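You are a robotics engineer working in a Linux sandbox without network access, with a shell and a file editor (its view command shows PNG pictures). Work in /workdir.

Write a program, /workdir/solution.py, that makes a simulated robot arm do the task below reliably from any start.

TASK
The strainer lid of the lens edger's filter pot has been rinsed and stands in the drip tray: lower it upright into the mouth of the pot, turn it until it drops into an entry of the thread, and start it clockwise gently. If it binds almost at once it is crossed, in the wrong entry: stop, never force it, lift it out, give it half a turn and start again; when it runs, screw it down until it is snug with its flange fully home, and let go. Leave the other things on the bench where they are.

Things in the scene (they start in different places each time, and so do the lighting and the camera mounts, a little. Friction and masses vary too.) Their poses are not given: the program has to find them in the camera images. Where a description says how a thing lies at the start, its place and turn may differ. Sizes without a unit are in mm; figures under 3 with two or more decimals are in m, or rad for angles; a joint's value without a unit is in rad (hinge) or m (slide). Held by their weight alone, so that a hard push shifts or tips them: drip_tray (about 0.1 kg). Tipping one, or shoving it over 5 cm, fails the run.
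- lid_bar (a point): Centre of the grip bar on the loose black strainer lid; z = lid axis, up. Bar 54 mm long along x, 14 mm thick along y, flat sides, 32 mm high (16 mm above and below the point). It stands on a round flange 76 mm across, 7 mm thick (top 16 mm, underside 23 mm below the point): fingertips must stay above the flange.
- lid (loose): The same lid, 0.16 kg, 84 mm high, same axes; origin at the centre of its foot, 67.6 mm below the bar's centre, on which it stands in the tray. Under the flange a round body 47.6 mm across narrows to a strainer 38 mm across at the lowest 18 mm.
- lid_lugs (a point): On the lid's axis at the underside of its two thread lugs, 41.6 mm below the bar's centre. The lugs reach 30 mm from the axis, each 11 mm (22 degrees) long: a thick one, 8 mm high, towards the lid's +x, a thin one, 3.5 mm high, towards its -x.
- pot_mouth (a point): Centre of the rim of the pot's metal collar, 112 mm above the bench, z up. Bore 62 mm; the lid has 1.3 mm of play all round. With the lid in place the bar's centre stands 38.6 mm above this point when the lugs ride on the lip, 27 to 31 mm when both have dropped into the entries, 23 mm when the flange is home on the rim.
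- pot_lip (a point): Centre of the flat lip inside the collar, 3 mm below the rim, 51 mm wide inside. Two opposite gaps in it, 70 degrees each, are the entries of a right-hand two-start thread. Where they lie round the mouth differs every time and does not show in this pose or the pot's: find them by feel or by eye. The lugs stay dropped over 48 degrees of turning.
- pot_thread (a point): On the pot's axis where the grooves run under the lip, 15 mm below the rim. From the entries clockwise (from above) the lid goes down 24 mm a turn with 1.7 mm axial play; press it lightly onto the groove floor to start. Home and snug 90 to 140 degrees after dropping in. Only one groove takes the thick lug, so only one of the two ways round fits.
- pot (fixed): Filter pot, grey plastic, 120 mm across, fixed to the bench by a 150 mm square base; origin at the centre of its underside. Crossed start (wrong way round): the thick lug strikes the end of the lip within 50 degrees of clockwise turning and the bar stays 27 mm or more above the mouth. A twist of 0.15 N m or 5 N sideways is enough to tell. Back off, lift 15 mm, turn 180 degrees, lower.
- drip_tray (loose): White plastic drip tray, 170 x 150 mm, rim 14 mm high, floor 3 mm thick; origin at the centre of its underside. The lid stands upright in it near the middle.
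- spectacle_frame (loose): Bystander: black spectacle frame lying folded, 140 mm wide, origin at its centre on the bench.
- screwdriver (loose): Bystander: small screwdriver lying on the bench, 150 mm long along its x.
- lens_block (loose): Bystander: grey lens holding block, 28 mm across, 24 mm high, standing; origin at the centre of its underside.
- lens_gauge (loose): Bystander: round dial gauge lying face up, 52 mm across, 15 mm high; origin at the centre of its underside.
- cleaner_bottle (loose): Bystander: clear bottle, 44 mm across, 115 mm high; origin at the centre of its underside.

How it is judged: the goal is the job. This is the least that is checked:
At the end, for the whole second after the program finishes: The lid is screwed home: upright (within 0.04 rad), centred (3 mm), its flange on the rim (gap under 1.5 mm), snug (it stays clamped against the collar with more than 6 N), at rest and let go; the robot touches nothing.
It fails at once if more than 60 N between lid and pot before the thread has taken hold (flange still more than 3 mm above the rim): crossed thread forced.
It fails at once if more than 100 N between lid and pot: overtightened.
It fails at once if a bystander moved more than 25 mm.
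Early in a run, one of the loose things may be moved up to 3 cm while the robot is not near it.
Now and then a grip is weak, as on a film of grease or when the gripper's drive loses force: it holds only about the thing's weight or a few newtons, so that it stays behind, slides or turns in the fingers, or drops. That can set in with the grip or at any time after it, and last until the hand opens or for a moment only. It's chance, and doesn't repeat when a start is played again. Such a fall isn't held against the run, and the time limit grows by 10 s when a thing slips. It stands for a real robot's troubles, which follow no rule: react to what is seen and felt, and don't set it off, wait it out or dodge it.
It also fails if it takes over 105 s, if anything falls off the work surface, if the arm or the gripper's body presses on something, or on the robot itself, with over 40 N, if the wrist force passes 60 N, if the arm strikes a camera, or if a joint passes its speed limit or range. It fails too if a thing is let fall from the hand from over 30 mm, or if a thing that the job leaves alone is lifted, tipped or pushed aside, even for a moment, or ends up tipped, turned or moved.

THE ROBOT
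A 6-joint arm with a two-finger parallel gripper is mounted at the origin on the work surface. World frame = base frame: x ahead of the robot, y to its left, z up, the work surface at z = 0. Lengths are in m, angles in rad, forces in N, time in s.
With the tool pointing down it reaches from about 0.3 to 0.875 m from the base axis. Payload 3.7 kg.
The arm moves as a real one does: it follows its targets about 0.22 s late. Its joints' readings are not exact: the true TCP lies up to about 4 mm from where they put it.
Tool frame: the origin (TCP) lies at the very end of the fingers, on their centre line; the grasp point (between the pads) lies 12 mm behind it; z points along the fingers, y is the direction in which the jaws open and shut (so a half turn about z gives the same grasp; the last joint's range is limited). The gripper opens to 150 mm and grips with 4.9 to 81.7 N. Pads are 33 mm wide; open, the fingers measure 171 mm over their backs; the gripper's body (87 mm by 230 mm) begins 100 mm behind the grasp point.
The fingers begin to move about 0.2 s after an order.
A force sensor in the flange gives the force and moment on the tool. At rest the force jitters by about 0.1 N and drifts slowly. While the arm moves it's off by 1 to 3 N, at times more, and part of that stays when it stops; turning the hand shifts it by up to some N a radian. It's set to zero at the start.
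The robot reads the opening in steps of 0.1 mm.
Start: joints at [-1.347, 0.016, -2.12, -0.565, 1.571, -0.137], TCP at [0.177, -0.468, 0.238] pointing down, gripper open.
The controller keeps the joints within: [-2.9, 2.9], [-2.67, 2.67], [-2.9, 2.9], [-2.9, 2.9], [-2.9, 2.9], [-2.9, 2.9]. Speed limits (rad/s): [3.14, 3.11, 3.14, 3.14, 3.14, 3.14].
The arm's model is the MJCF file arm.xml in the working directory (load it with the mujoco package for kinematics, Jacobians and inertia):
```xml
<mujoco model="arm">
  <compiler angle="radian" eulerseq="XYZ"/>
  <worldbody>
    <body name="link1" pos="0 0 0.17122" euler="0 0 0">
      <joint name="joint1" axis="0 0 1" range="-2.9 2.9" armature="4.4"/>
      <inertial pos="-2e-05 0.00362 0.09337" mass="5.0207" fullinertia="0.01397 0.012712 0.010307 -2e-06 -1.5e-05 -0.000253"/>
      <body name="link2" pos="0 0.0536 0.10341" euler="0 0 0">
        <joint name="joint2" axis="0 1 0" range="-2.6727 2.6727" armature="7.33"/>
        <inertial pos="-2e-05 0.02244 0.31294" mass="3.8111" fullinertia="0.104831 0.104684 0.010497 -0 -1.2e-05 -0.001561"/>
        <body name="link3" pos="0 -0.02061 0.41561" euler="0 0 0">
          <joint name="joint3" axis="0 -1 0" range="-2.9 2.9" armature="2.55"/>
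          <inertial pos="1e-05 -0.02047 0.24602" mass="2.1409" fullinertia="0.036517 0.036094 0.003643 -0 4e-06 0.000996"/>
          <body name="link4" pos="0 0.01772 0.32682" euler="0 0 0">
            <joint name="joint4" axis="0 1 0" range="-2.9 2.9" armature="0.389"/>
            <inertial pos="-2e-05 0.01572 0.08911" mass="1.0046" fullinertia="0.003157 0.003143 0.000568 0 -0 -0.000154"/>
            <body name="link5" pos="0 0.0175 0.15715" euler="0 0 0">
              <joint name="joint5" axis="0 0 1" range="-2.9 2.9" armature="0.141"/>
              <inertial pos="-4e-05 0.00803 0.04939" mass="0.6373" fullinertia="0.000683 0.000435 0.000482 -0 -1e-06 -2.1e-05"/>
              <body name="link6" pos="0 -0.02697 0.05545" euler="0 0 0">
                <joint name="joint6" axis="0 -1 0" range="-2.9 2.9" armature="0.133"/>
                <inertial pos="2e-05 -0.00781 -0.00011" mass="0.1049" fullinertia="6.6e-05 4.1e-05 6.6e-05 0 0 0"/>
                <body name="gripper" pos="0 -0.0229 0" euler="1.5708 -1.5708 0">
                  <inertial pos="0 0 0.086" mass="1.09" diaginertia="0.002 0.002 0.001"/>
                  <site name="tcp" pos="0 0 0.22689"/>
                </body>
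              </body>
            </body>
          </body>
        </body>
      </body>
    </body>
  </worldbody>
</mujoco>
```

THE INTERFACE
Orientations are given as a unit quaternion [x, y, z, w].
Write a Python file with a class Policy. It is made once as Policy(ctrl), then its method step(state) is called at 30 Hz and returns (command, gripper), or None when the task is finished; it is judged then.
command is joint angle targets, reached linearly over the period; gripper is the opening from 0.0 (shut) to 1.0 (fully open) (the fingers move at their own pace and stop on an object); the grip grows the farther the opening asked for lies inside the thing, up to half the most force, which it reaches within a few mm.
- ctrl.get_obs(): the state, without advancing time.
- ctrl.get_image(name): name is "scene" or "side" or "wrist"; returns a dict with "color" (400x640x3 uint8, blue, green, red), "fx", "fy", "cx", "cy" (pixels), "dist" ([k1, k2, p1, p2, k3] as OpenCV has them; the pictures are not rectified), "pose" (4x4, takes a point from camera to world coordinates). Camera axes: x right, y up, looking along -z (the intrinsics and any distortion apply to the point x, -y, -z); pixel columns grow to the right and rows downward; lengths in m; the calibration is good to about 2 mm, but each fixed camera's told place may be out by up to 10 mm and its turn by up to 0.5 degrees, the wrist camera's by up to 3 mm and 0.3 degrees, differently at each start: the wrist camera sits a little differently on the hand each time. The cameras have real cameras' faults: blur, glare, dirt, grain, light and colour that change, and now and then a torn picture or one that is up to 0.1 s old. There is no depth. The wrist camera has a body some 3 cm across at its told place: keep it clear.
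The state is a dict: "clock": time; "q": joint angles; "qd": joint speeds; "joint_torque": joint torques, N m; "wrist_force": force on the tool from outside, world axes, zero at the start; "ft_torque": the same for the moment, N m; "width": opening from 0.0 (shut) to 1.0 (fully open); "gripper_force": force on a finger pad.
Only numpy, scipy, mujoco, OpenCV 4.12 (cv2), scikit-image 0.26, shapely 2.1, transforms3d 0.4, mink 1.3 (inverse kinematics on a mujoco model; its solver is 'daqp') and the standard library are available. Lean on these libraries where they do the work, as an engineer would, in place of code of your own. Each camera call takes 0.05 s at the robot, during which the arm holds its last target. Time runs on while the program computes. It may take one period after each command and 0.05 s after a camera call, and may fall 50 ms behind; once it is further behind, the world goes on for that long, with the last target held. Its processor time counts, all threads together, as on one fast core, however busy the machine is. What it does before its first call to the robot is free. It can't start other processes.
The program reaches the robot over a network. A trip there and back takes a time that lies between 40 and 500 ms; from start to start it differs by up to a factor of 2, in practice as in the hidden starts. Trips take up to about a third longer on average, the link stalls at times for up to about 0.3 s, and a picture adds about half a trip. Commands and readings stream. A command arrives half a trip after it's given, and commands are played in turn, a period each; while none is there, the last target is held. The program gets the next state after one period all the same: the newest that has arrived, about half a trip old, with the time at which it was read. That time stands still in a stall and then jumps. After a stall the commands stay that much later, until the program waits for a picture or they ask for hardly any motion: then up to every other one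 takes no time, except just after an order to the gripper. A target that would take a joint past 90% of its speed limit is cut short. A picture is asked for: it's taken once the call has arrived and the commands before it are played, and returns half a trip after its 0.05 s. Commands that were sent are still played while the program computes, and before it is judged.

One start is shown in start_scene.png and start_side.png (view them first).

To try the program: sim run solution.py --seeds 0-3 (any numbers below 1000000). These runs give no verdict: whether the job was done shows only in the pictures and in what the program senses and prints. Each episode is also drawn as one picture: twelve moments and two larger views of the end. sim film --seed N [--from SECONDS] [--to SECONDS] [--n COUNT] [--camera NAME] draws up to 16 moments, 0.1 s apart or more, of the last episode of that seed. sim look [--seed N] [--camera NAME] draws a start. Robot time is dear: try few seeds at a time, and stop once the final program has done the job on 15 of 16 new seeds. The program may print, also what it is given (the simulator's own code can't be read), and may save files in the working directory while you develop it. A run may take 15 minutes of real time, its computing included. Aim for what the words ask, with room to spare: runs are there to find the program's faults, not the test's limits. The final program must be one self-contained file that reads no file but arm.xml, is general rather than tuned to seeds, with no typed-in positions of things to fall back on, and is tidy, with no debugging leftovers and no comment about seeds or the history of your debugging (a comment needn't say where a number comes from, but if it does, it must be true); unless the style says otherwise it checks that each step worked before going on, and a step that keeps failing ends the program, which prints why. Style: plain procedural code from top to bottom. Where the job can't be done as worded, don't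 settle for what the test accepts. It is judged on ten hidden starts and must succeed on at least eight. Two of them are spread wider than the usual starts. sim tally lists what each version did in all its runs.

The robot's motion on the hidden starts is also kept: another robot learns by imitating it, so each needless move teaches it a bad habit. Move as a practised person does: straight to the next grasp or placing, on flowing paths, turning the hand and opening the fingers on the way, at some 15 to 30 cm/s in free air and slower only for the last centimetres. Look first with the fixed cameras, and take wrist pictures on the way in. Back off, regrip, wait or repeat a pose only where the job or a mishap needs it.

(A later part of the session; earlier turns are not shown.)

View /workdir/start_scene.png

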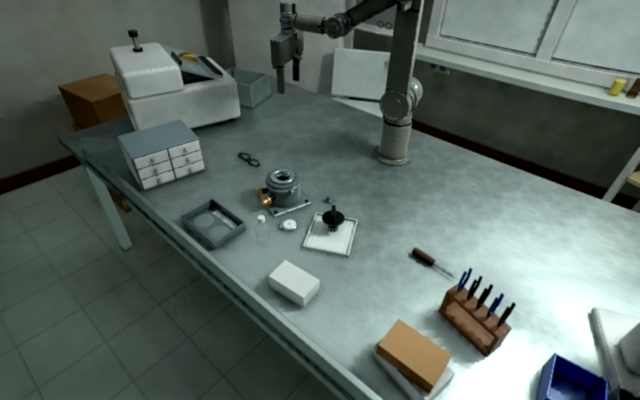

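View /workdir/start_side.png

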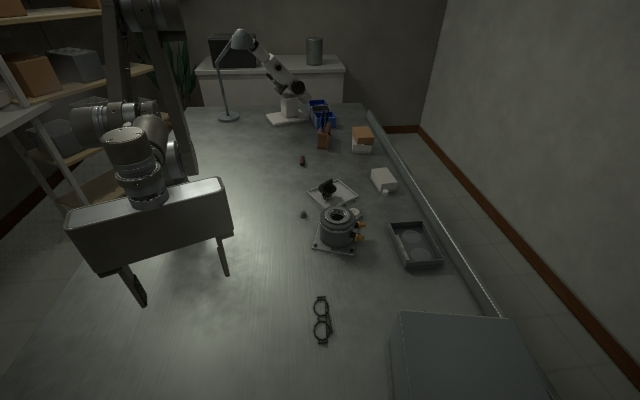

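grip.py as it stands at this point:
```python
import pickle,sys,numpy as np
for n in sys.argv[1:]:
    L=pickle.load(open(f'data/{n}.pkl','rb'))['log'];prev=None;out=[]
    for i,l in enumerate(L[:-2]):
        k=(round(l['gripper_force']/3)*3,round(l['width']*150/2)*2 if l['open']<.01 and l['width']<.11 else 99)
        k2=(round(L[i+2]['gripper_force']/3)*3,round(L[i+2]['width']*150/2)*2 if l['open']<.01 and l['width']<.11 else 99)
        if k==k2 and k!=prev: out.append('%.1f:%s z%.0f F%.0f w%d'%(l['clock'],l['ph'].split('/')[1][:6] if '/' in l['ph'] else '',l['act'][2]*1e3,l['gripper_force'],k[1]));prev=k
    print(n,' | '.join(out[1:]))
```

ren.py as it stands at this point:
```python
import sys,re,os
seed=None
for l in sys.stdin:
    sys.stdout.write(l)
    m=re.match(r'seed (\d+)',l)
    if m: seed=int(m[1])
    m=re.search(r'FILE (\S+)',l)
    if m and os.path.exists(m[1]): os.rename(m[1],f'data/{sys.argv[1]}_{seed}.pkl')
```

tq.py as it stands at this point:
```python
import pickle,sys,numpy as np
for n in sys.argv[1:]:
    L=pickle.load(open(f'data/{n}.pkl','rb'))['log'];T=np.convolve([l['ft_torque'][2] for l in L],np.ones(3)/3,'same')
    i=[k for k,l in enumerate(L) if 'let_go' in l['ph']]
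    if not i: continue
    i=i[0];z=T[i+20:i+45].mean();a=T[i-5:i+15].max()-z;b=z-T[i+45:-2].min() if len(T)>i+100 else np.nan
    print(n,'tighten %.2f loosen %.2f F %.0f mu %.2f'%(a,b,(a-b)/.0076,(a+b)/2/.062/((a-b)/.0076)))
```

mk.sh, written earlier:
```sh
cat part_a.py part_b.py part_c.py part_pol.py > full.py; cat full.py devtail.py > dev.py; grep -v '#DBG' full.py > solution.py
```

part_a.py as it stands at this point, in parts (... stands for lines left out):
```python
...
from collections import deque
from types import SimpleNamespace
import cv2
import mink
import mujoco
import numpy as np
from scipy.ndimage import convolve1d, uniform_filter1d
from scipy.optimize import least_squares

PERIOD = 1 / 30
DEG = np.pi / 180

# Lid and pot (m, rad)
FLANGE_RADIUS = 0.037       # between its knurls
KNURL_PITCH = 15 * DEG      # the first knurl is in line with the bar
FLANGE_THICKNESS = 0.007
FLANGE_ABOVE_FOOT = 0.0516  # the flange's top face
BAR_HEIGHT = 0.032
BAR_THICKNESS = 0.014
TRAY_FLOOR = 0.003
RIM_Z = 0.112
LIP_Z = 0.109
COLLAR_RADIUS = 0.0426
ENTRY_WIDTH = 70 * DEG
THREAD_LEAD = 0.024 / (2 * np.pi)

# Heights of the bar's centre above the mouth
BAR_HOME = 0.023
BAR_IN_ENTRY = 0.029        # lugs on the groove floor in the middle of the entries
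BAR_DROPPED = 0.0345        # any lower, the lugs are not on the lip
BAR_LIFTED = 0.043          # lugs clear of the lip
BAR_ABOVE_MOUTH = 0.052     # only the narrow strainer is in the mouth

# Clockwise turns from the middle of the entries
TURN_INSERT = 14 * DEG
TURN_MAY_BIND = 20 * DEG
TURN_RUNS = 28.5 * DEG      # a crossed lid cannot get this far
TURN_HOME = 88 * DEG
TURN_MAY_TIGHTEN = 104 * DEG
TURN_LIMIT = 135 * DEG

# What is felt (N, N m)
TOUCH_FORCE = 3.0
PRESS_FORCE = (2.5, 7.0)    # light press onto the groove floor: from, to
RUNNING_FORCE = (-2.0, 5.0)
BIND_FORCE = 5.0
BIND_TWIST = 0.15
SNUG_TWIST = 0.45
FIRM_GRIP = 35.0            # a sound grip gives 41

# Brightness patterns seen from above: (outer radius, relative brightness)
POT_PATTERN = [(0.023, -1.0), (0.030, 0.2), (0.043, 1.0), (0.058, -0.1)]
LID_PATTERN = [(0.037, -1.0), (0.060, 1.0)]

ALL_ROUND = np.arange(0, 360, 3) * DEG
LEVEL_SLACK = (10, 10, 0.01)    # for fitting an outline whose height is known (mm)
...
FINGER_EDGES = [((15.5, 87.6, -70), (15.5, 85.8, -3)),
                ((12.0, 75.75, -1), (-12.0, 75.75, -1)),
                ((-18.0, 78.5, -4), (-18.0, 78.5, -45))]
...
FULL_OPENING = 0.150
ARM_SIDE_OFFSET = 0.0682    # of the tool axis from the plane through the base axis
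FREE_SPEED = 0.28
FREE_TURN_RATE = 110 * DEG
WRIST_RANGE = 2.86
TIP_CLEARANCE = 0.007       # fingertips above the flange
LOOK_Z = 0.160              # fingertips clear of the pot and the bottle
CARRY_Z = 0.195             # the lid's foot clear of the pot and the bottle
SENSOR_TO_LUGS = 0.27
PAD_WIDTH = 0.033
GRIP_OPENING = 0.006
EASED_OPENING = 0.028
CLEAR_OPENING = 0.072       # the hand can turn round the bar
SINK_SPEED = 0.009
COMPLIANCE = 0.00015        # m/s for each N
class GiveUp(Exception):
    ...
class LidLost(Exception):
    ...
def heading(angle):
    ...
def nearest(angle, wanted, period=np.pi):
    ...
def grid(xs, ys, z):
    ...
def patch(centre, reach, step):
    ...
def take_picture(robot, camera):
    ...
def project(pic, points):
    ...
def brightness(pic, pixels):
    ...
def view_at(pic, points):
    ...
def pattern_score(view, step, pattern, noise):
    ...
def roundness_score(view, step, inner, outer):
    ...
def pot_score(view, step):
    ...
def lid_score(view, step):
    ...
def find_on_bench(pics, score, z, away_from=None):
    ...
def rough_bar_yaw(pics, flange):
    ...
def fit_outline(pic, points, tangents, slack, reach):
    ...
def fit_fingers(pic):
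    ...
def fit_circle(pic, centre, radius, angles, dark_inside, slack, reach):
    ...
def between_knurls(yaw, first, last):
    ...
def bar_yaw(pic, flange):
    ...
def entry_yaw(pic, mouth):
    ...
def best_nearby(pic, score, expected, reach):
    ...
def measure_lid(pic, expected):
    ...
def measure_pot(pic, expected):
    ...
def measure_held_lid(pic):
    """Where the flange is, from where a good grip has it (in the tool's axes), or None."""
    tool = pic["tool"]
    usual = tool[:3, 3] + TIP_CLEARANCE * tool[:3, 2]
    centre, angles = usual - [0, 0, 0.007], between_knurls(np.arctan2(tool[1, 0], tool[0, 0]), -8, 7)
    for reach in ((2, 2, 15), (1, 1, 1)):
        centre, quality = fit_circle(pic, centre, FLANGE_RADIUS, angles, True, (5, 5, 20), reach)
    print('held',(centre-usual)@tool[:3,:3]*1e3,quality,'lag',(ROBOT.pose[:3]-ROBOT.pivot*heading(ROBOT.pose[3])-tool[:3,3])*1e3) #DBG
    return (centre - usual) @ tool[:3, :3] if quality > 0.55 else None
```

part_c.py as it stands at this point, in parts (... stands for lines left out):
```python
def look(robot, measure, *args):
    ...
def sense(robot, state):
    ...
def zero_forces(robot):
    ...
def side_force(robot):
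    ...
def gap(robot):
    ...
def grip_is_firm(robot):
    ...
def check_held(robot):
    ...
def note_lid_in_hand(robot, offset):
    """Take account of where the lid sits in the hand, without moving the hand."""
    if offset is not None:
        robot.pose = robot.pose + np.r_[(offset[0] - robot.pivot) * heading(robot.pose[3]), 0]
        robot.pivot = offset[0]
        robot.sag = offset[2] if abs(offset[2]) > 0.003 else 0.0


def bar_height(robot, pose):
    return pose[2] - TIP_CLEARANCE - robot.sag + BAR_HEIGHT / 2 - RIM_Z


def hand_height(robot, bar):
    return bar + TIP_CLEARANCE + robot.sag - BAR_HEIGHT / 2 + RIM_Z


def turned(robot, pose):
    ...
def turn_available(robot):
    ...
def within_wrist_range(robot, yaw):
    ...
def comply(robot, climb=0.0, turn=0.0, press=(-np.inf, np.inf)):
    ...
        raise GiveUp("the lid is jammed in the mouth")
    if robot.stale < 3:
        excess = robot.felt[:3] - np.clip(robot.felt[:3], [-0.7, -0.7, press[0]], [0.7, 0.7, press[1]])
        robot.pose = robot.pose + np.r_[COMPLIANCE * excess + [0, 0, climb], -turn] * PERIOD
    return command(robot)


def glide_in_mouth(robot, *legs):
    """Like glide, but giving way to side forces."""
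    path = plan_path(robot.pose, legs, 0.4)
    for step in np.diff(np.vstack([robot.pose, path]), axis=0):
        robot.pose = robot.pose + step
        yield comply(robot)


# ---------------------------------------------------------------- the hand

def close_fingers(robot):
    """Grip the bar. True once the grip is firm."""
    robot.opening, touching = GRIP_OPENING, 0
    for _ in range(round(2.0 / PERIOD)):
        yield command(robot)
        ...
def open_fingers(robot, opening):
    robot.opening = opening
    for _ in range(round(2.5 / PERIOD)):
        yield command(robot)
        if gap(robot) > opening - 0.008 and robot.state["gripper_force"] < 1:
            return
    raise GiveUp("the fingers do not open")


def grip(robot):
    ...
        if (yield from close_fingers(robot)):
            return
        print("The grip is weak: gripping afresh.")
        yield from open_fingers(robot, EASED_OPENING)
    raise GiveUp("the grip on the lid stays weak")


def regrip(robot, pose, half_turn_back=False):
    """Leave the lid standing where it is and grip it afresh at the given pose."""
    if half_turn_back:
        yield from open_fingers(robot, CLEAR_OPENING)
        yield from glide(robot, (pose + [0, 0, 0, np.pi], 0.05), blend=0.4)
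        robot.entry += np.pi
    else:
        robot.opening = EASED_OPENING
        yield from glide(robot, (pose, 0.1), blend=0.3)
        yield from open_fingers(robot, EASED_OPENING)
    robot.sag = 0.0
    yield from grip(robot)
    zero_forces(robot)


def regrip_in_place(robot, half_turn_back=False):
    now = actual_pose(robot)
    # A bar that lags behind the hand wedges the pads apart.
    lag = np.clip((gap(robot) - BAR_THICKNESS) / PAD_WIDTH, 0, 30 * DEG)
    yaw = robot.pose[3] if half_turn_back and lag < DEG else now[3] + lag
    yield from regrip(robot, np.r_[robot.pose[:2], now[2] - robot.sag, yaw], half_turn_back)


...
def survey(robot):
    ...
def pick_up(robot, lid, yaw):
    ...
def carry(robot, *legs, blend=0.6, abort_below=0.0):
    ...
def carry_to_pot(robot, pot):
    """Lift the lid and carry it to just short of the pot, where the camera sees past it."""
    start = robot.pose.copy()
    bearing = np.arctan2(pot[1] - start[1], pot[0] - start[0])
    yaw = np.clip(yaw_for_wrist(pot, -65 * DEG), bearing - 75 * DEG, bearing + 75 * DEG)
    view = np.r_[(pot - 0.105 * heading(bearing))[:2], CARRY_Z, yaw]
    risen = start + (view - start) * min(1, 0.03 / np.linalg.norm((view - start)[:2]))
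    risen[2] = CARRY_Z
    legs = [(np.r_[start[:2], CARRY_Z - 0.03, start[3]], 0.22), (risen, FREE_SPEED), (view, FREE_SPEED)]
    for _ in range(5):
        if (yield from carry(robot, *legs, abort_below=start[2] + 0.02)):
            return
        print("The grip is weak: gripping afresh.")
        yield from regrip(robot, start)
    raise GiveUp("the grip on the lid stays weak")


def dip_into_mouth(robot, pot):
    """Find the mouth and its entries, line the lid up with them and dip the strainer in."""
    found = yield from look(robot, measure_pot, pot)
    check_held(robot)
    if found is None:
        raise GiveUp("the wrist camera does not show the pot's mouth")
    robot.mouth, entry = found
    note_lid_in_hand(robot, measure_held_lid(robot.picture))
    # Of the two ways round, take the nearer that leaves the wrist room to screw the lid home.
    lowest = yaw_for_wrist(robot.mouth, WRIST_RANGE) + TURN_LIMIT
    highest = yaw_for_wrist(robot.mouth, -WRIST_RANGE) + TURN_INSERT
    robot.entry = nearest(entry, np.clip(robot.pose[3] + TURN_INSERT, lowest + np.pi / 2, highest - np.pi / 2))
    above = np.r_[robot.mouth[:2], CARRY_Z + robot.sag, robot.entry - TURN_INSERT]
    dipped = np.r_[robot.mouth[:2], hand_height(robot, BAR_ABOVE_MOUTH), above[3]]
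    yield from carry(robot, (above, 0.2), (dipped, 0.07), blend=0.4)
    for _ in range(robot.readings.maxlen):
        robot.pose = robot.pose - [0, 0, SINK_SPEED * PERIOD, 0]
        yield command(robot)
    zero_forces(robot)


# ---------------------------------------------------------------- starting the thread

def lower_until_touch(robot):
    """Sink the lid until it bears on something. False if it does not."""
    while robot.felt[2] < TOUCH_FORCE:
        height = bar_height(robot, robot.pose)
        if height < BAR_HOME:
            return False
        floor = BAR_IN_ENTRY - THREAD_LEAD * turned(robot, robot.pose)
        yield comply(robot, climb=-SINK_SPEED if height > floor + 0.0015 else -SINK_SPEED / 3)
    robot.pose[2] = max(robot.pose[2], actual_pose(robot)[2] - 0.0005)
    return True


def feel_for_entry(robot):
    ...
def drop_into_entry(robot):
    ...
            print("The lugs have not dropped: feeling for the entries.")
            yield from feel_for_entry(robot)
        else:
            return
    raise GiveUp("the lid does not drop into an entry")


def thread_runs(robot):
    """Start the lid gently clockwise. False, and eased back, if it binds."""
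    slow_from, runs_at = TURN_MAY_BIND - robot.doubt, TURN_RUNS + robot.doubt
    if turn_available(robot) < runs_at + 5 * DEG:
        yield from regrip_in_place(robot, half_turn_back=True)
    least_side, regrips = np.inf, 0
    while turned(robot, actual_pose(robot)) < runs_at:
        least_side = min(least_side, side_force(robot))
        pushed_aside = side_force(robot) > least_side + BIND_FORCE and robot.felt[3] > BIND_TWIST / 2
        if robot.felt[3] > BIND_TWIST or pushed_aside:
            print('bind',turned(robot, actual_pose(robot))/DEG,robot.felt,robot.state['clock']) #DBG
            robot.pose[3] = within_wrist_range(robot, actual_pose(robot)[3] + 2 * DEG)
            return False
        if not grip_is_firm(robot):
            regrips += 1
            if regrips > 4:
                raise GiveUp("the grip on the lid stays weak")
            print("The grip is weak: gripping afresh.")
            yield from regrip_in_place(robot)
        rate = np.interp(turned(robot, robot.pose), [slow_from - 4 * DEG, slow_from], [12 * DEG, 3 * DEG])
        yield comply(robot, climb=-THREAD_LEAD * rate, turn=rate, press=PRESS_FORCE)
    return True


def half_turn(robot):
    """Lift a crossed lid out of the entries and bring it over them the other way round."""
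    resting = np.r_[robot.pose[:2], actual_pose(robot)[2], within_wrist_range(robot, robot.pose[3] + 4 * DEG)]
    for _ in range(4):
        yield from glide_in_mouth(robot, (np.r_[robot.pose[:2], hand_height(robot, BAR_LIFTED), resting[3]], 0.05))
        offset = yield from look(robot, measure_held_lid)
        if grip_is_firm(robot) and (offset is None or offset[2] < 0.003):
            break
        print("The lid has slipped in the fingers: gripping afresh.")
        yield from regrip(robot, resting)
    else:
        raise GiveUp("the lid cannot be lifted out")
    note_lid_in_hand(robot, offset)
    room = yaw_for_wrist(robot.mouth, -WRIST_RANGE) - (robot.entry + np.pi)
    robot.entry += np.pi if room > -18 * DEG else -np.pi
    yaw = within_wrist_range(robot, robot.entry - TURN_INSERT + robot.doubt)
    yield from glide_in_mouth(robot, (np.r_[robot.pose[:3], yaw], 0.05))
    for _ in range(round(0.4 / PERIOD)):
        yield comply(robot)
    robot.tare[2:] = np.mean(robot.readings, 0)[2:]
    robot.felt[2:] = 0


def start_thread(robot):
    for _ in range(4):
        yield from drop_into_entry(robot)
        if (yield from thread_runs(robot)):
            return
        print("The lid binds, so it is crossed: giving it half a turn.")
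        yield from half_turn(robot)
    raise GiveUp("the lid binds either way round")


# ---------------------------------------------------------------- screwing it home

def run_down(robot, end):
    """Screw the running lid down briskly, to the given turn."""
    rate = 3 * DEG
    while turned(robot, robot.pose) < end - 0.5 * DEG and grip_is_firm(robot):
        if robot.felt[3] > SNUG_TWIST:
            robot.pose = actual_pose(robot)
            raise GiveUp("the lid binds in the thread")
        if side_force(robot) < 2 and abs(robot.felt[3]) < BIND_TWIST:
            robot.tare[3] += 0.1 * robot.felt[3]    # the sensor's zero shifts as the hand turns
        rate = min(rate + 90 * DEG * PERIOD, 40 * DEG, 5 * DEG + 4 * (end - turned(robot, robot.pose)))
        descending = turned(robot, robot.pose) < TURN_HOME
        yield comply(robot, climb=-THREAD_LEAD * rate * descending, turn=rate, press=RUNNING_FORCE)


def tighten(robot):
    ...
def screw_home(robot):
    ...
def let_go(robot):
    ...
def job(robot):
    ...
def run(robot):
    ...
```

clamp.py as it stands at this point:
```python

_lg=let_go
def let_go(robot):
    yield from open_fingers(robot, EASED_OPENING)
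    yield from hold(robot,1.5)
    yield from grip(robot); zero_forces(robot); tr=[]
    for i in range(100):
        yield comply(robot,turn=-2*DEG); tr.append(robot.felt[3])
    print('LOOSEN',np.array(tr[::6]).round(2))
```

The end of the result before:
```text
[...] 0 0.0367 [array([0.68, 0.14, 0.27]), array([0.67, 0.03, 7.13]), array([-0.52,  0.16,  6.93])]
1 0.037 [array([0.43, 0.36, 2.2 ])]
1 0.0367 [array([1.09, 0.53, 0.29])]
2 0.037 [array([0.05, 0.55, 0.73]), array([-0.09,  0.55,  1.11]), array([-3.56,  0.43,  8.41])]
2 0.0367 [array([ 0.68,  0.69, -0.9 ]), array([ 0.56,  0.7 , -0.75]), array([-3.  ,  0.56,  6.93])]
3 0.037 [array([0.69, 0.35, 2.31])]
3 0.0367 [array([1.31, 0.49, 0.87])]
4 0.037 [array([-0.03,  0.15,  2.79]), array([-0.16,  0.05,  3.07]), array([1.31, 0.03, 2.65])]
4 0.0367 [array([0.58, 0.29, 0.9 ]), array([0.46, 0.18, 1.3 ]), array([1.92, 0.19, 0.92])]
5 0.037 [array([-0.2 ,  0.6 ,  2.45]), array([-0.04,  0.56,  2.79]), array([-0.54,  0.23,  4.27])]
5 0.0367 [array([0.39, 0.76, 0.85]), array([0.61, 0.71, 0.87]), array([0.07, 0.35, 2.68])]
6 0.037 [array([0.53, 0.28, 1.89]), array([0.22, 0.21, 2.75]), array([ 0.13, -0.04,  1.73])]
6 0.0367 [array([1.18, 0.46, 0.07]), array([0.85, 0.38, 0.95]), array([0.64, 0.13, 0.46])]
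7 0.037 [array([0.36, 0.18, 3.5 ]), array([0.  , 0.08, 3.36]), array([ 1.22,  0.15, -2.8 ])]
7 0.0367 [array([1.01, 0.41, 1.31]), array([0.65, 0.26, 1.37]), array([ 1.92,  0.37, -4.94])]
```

```bash
cd /workdir; python - <<'E'
s=open('part_a.py').read()
s=s.replace('FLANGE_RADIUS = 0.037       # between its knurls','FLANGE_RADIUS = 0.0368      # as it appears between its knurls')
s=s.replace("BAR_HOME = 0.023\n","").replace("BAR_LIFTED = 0.043          # lugs clear of the lip\n","")
s=s.replace("TURN_HOME = 88 * DEG\nTURN_MAY_TIGHTEN = 104 * DEG\n","TURN_HOME = 88 * DEG        # the flange reaches the rim; then the play is taken up\nTURN_MAY_TIGHTEN = 110 * DEG\n").replace('SNUG_TWIST = 0.45','SNUG_TWIST = 0.35')
s=s.replace("TURN_RUNS =","TURN_BIND = 24 * DEG\nTURN_RUNS =")
s=s.replace("usual - [0, 0, 0.007]","usual - [0, 0, 0.009]").replace("((2, 2, 15), (1, 1, 1))","((2, 2, 17), (1, 1, 1))")
open('part_a.py','w').write(s)
s=open('part_c.py').read()
def rep(a,b,new):
    global s
    i=s.index(a);j=s.index(b,i);s=s[:i]+new+s[j:]
s=s.replace("BAR_HEIGHT / 2 - RIM_Z","BAR_HEIGHT / 2 - robot.mouth[2]").replace("BAR_HEIGHT / 2 + RIM_Z","BAR_HEIGHT / 2 + robot.mouth[2]")
s=s.replace("abs(offset[2]) > 0.003","abs(offset[2]) > 0.0035")
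rep("def glide_in_mouth","# ---------------------------------------------------------------- the hand","")
s=s.replace("gap(robot) > opening - 0.008 and","gap(robot) > min(opening - 0.008, 0.04) and")
rep("def regrip(","def regrip_in_place",'''def regrip(robot, pose, half_turn_back=False):
    """Leave the lid standing where it is and grip it afresh at the given pose."""
    yield from open_fingers(robot, CLEAR_OPENING if half_turn_back else EASED_OPENING)
    if half_turn_back:
        pose = pose + [0, 0, 0, np.pi]
        robot.entry += np.pi
    yield from glide(robot, (pose, 0.1), blend=0.4)
    robot.sag = 0.0
    yield from grip(robot)
    zero_forces(robot)


''')
s=s.replace('''        yield from regrip(robot, start)
''','''        robot.opening = EASED_OPENING
        yield from glide(robot, (start, 0.1), blend=0.2)
        yield from open_fingers(robot, EASED_OPENING)
        yield from grip(robot)
''')
rep("def dip_into_mouth","# ---------------------------------------------------------------- starting",'''def start_sinking(robot):
    """Zero the forces over the first millimetres of the way down, while the lid hangs free."""
    for _ in range(robot.readings.maxlen + 4):
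        robot.pose = robot.pose - [0, 0, SINK_SPEED * PERIOD, 0]
        yield command(robot)
    zero_forces(robot)


def dip_into_mouth(robot, pot):
    """Find the mouth and its entries, line the lid up with them and dip the strainer in."""
    found = yield from look(robot, measure_pot, pot)
    check_held(robot)
    if found is None:
        raise GiveUp("the wrist camera does not show the pot's mouth")
    robot.mouth, entry = found
    offset = measure_held_lid(robot.picture)
    note_lid_in_hand(robot, offset)
    if offset is not None:
        # The jaws centre the bar, so an offset along them is the camera's error.
        robot.mouth -= offset[1] * robot.picture["tool"][:3, 1]
    # Of the two ways round, take the nearer that leaves the wrist room to screw the lid home.
    lowest = yaw_for_wrist(robot.mouth, WRIST_RANGE) + TURN_LIMIT
    highest = yaw_for_wrist(robot.mouth, -WRIST_RANGE) + TURN_INSERT
    robot.entry = nearest(entry, np.clip(robot.pose[3] + TURN_INSERT, lowest + np.pi / 2, highest - np.pi / 2))
    above = np.r_[robot.mouth[:2], CARRY_Z + robot.sag, robot.entry - TURN_INSERT]
    dipped = np.r_[robot.mouth[:2], hand_height(robot, BAR_ABOVE_MOUTH), above[3]]
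    yield from carry(robot, (above, 0.2), (dipped, 0.07), blend=0.4)
    yield from start_sinking(robot)


''')
rep("def lower_until_touch","def thread_runs",'''def above_floor(robot, pose):
    """Height of the lugs over the floor of the entries."""
    return bar_height(robot, pose) - (BAR_IN_ENTRY - THREAD_LEAD * turned(robot, pose))


def lower_until_touch(robot):
    """Sink the lid until it bears on something. False if it does not."""
    while robot.felt[2] < TOUCH_FORCE:
        height = above_floor(robot, robot.pose)
        if height < -0.008:
            return False
        yield comply(robot, climb=-SINK_SPEED if height > 0.0015 else -SINK_SPEED / 3)
    robot.pose[2] = max(robot.pose[2], actual_pose(robot)[2] - 0.0005)
    return True


def feel_for_entry(robot):
    """Turn the lid on the lip under a light press until it drops, anticlockwise while the wrist can."""
    rate = -20 * DEG
    for _ in range(round(18 / PERIOD)):
        if bar_height(robot, actual_pose(robot)) < BAR_DROPPED + 0.002:
            break
        if abs(robot.felt[3]) > 2.5 * BIND_TWIST:
            robot.pose[3] = actual_pose(robot)[3]
            break
        ahead = robot.pose[3] - rate * PERIOD
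        if within_wrist_range(robot, ahead) != ahead:
            rate = -rate
        if robot.felt[2] > PRESS_FORCE[0]:
            yield comply(robot, turn=rate, press=PRESS_FORCE)
        else:
            yield comply(robot, climb=-SINK_SPEED / 2)
    robot.entry = nearest(robot.entry, robot.pose[3])
    if abs(turned(robot, robot.pose)) > TURN_RUNS:
        robot.entry, robot.doubt = robot.pose[3], TURN_BIND


def drop_into_entry(robot):
    """Lower the lid until its lugs bear on the groove floor."""
    for _ in range(5):
        touched = yield from lower_until_touch(robot)
        error = above_floor(robot, actual_pose(robot))
        print('touch',touched,error*1e3,robot.state['clock']) #DBG
        if not touched or abs(error) > 0.004 or robot.sag != 0 or not grip_is_firm(robot):
            note_lid_in_hand(robot, (yield from look(robot, measure_held_lid)))
            if not touched or robot.sag != 0 or not grip_is_firm(robot):
                print("The lid has slipped in the fingers: gripping afresh.")
                yield from regrip_in_place(robot)
                continue
        if bar_height(robot, actual_pose(robot)) < BAR_DROPPED + 0.001:
            robot.mouth[2] += above_floor(robot, actual_pose(robot))
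            return
        print("The lugs have not dropped: feeling for the entries.")
        yield from feel_for_entry(robot)
    raise GiveUp("the lid does not drop into an entry")


''')
s=s.replace('''            robot.pose[3] = within_wrist_range(robot, actual_pose(robot)[3] + 2 * DEG)
''','''            if robot.doubt:
                robot.entry, robot.doubt = actual_pose(robot)[3] + TURN_BIND, 3 * DEG
            robot.pose[3] = within_wrist_range(robot, actual_pose(robot)[3] + 2 * DEG)
''')
rep("def half_turn(","def start_thread",'''def half_turn(robot):
    """Lift a crossed lid out of the entries and bring it over them the other way round."""
    resting = np.r_[robot.mouth[:2], actual_pose(robot)[2], within_wrist_range(robot, robot.pose[3] + 5 * DEG)]
    for _ in range(4):
        lifted = np.r_[resting[:2], hand_height(robot, BAR_ABOVE_MOUTH), resting[3]]
        yield from glide(robot, (lifted, 0.08), blend=0.4)
        offset = yield from look(robot, measure_held_lid)
        if grip_is_firm(robot) and offset is not None and offset[2] < 0.0035:
            break
        print("The lid has slipped in the fingers: gripping afresh.")
        yield from regrip(robot, resting)
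    else:
        raise GiveUp("the lid cannot be lifted out")
    note_lid_in_hand(robot, offset)
    room = yaw_for_wrist(robot.mouth, -WRIST_RANGE) - (robot.entry + np.pi)
    robot.entry += np.pi if room > -18 * DEG else -np.pi
    yaw = within_wrist_range(robot, robot.entry - TURN_INSERT + robot.doubt)
    yield from carry(robot, (np.r_[lifted[:3], yaw], 0.05), blend=0.4)
    yield from start_sinking(robot)


''')
rep("def run_down","def let_go",'''def screw(robot, stop):
    """Screw the lid on, briskly at first and slowly at the end.

    True once it resists; False at the turn given as stop, or if the grip gives way.
    """
    slow_from, rate = min(TURN_MAY_TIGHTEN - robot.doubt, stop), 3 * DEG
    while robot.felt[3] < SNUG_TWIST:
        turn = turned(robot, robot.pose)
        if turn > stop - 0.5 * DEG or not grip_is_firm(robot):
            return False
        if turned(robot, actual_pose(robot)) < slow_from - 3 * DEG:
            # The sensor's zero shifts as the hand turns.
            robot.tare[3] += np.clip(0.1 * robot.felt[3], -0.004, 0.004)
        creep = np.interp(robot.felt[3], [0.1, 0.3], [2.2 * DEG, 1.0 * DEG])
        rate = min(rate + 90 * DEG * PERIOD, 40 * DEG, creep + 3 * max(slow_from - turn, 0))
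        yield comply(robot, climb=-THREAD_LEAD * rate * (turn < TURN_HOME), turn=rate, press=RUNNING_FORCE)
    print('snug',turned(robot, actual_pose(robot))/DEG,bar_height(robot,actual_pose(robot)),robot.felt,robot.state['clock']) #DBG
    robot.pose[3] = actual_pose(robot)[3]
    return True


def screw_home(robot):
    limit = TURN_LIMIT + robot.doubt
    for _ in range(6):
        short_of_room = turn_available(robot) < limit
        stop = min(turn_available(robot), TURN_HOME + 10 * DEG - robot.doubt) if short_of_room else limit
        if (yield from screw(robot, stop)):
            if turned(robot, robot.pose) < TURN_HOME + 12 * DEG - robot.doubt:
                raise GiveUp("the lid binds in the thread before it is home")
            return
        if grip_is_firm(robot) and not short_of_room:
            raise GiveUp("the lid does not come snug")
        yield from regrip_in_place(robot, half_turn_back=short_of_room)
    raise GiveUp("the lid keeps slipping in the fingers")


''')
open('part_c.py','w').write(s)
E
cat > drop.py <<'E'

def job(robot):
    lid, yaw, pot = survey(robot)
    lid = yield from pick_up(robot, lid, nearest(yaw, yaw_for_wrist(lid, -30 * DEG)))
    n=int(np.random.default_rng().uniform(20,60));print('drop at',n)
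    try:
        for i,s in enumerate(carry_to_pot(robot,pot)):
            if i==n: robot.opening=.02
            if i==n+14: break
            yield s
    except LidLost: print('lost')
    p=actual_pose(robot);print(p);robot.opening=.15
    yield from glide(robot,(np.r_[p[:2],.22,robot.pose[3]],.25))
    for k in range(2):
        yield from hold(robot,.6);take_picture(robot,'wrist')
    take_picture(robot,'scene');take_picture(robot,'side')
E
sh mk.sh; cat full.py clamp.py devtail.py > devc.py; cat full.py drop.py devtail.py > devd.py;  sim run devc.py --seeds 5-8 | python ren.py d | grep -v 'FILE\|drawn\|printed\|mount\|survey'; python grip.py d_5 d_6 d_7 d_8;python tq.py d_5 d_6 d_7 d_8; sim run devd.py --seeds 10-15 | python ren.py x | grep -v 'FILE\|drawn\|printed\|mount\|peaks'
python -c "
import pickle,cv2,numpy as np
T=[[p[2]['color'] for p in pickle.load(open(f'data/x_{s}.pkl','rb'))['pics'][-4:-1]] for s in range(10,16)]
cv2.imwrite('m.png',cv2.resize(np.vstack([np.hstack(t) for t in T]),None,fx=.8,fy=.8))"
```

View /workdir/m.png

```text
seed 5: ran (46.72 s, 0.07 s of it while the program computed)
  peaks (forces smoothed over 0.04 s; joint_speed as a share of its limit): {'wrist_N': 16.55, 'joint_speed': 0.61}
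    lid [0.4391 0.3358 0.0546] 0.82574135 1.0
    pot [ 0.5676 -0.2484  0.112 ] 1.3549355 0.9833333333333333
    held [0.1092 0.6893 1.4052] 0.9555555555555556 lag [-0.3814 -2.4617 -0.532 ]
    touch True 0.8890583618139658 15.0917
    bind 26.306837047029376 [ 2.603  -1.1193  6.888   0.1552] 18.4417
    The lid binds, so it is crossed: giving it half a turn.
    held [1.4972 0.7753 1.6998] 0.8666666666666667 lag [ 0.8083 -0.05    1.9943]
    touch True 1.0695828825818752 25.0083
    snug 116.68547771907214 0.022916195810109757 [ 0.5127  1.25   -2.1132  0.359 ] 39.2333
    LOOSEN [ 0.09  0.09 -0.06 -0.24 -0.19 -0.13 -0.1  -0.08 -0.06 -0.07 -0.07 -0.07 -0.1  -0.08 -0.08 -0.08 -0.06]
    The lid is screwed home.
seed 6: ran (39.88 s, 0.07 s of it while the program computed)
  peaks (forces smoothed over 0.04 s; joint_speed as a share of its limit): {'wrist_N': 14.12, 'joint_speed': 0.67}
    lid [ 0.685  -0.203   0.0546] 0.7624558 0.9583333333333334
    pot [0.5898 0.2589 0.112 ] 1.333267 0.9666666666666667
    held [0.9079 0.3799 0.8224] 0.9777777777777777 lag [-0.6401  1.5067 -0.341 ]
    touch True 1.0670417872058815 13.475
    bind 23.026344451947274 [3.3541 3.3691 5.9379 0.1593] 15.875
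    The lid binds, so it is crossed: giving it half a turn.
    held [0.5974 0.3267 2.4088] 1.0 lag [1.0547 0.2481 3.0182]
    touch True 0.2945481161860594 22.8667
    snug 112.95999721438739 0.02289660921313405 [ 1.3872  0.376  -2.213   0.363 ] 32.4333
    LOOSEN [ 0.04  0.04 -0.04 -0.06 -0.06 -0.06 -0.05 -0.06 -0.06 -0.06 -0.05 -0.05 -0.07 -0.08 -0.08 -0.07 -0.05]
    The lid is screwed home.
seed 7: ran (34.73 s, 0.07 s of it while the program computed)
  peaks (forces smoothed over 0.04 s; joint_speed as a share of its limit): {'wrist_N': 10.78, 'joint_speed': 0.22}
    lid [0.5392 0.3345 0.0546] 0.85381246 1.0
    pot [ 0.5387 -0.2682  0.112 ] 1.3333949 1.0
    held [0.8677 0.3675 4.9637] 1.0 lag [-0.4177 -1.0689  0.0107]
    touch True -0.8720019466739344 15.2167
    held [0.4538 0.2978 4.8344] 1.0 lag [-0.6552  0.0486 -0.366 ]
    The lid has slipped in the fingers: gripping afresh.
    touch True -0.7757805176210955 17.5917
    snug 115.01819818028783 0.023096292005453406 [ 4.1536 -3.7636 -6.4907  0.3533] 27.4917
    LOOSEN [ 0.01  0.   -0.1  -0.1  -0.08 -0.07 -0.06 -0.05 -0.05 -0.05 -0.03 -0.05 -0.04 -0.04 -0.05 -0.05 -0.05]
    The lid is screwed home.
seed 8: ran (32.89 s, 0.07 s of it while the program computed)
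  peaks (forces smoothed over 0.04 s; joint_speed as a share of its limit): {'wrist_N': 6.77, 'joint_speed': 0.24}
    lid [ 0.5541 -0.2443  0.0546] 0.83399236 0.9583333333333334
    pot [0.5216 0.2728 0.112 ] 1.176507 0.8083333333333333
    held [ 0.3578  0.7096 -0.34  ] 0.9777777777777777 lag [-0.4892  1.4811  0.0085]
    touch True 12.975763062230985 12.1083
    held [ 0.2896  0.5765 -0.0469] 1.0 lag [ 0.6109 -0.366   3.923 ]
    The lugs have not dropped: feeling for the entries.
    touch True 0.9124248128663075 15.5167
    snug 114.58525537745795 0.02293054869777217 [-1.6065 -5.1691  1.4383  0.3525] 25.4417
    LOOSEN [ 0.03  0.03 -0.13 -0.18 -0.14 -0.05 -0.03 -0.04 -0.01 -0.    0.   -0.01 -0.02 -0.01 -0.02 -0.01 -0.02]
    The lid is screwed home.
4 run
d_5 7.0:carry_ z62 F41 w14 | 25.0:start_ z133 F41 w99 | 25.5:start_ z133 F0 w99 | 28.6:start_ z133 F41 w14 | 39.2:let_go z128 F41 w99 | 39.8:let_go z128 F0 w99 | 41.9:let_go z128 F41 w14
d_6 5.6:carry_ z63 F41 w14 | 32.4:let_go z127 F41 w99 | 32.9:let_go z127 F0 w99 | 35.0:let_go z127 F41 w14
d_7 6.5:carry_ z62 F41 w14 | 15.5:start_ z135 F41 w99 | 16.2:start_ z135 F0 w99 | 17.2:start_ z130 F41 w14 | 27.5:let_go z125 F41 w99 | 28.0:let_go z125 F0 w99 | 30.0:let_go z126 F41 w14
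d_8 5.5:carry_ z62 F41 w14 | 25.4:let_go z127 F41 w99 | 25.9:let_go z127 F0 w99 | 28.0:let_go z127 F41 w14
d_5 tighten 0.47 loosen 0.24 F 30 mu 0.19
d_6 tighten 0.44 loosen 0.07 F 50 mu 0.08
d_7 tighten 0.42 loosen 0.10 F 42 mu 0.10
d_8 tighten 0.50 loosen 0.21 F 38 mu 0.15
seed 10: ran (12.31 s, 0.07 s of it while the program computed)
    survey [ 0.442  -0.282   0.0546] 0.7016253 [0.666 0.178 0.112] 1.3191154
    lid [ 0.4388 -0.2926  0.0546] 0.8162195 0.9166666666666666
    drop at 48
    [ 0.5558 -0.1292  0.1963  0.6816]
seed 11: ran (11.62 s, 0.07 s of it while the program computed)
    survey [ 0.61   -0.17    0.0546] 0.6676107 [0.518 0.162 0.112] 1.3023337
    lid [ 0.6075 -0.1624  0.0546] 0.88058174 0.9722222222222222
    drop at 55
    [0.5603 0.0283 0.1952 1.0995]
seed 12: ran (12.56 s)
    survey [0.562  0.254  0.0546] 0.6747067 [ 0.47  -0.294  0.112] 1.0249318
    lid [0.5618 0.2497 0.0546] 0.8059679 1.0
    drop at 39
    [0.5695 0.0806 0.1953 1.0671]
seed 13: ran (12.65 s, 0.07 s of it while the program computed)
    survey [0.554  0.234  0.0546] 0.71672136 [ 0.406 -0.138  0.112] 1.099378
    lid [0.5571 0.2266 0.0546] 0.82914495 1.0
    drop at 27
    [ 0.5492  0.1913  0.1824 -0.538 ]
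seed 14: ran (11.73 s, 0.07 s of it while the program computed)
    survey [0.466  0.118  0.0546] 0.74825484 [ 0.626 -0.126  0.112] 0.68801665
    lid [0.4654 0.1165 0.0546] 0.84980935 0.9861111111111112
    drop at 47
    [ 0.5562 -0.0149  0.1956  0.2509]
seed 15: ran (11.55 s, 0.06 s of it while the program computed)
    survey [ 0.638  -0.206   0.0546] 0.647677 [0.65  0.218 0.112] 0.99628776
    lid [ 0.6338 -0.2145  0.0546] 0.8582563 0.9166666666666666
    drop at 34
    [ 0.6513 -0.1079  0.1948  0.9547]
6 run
```

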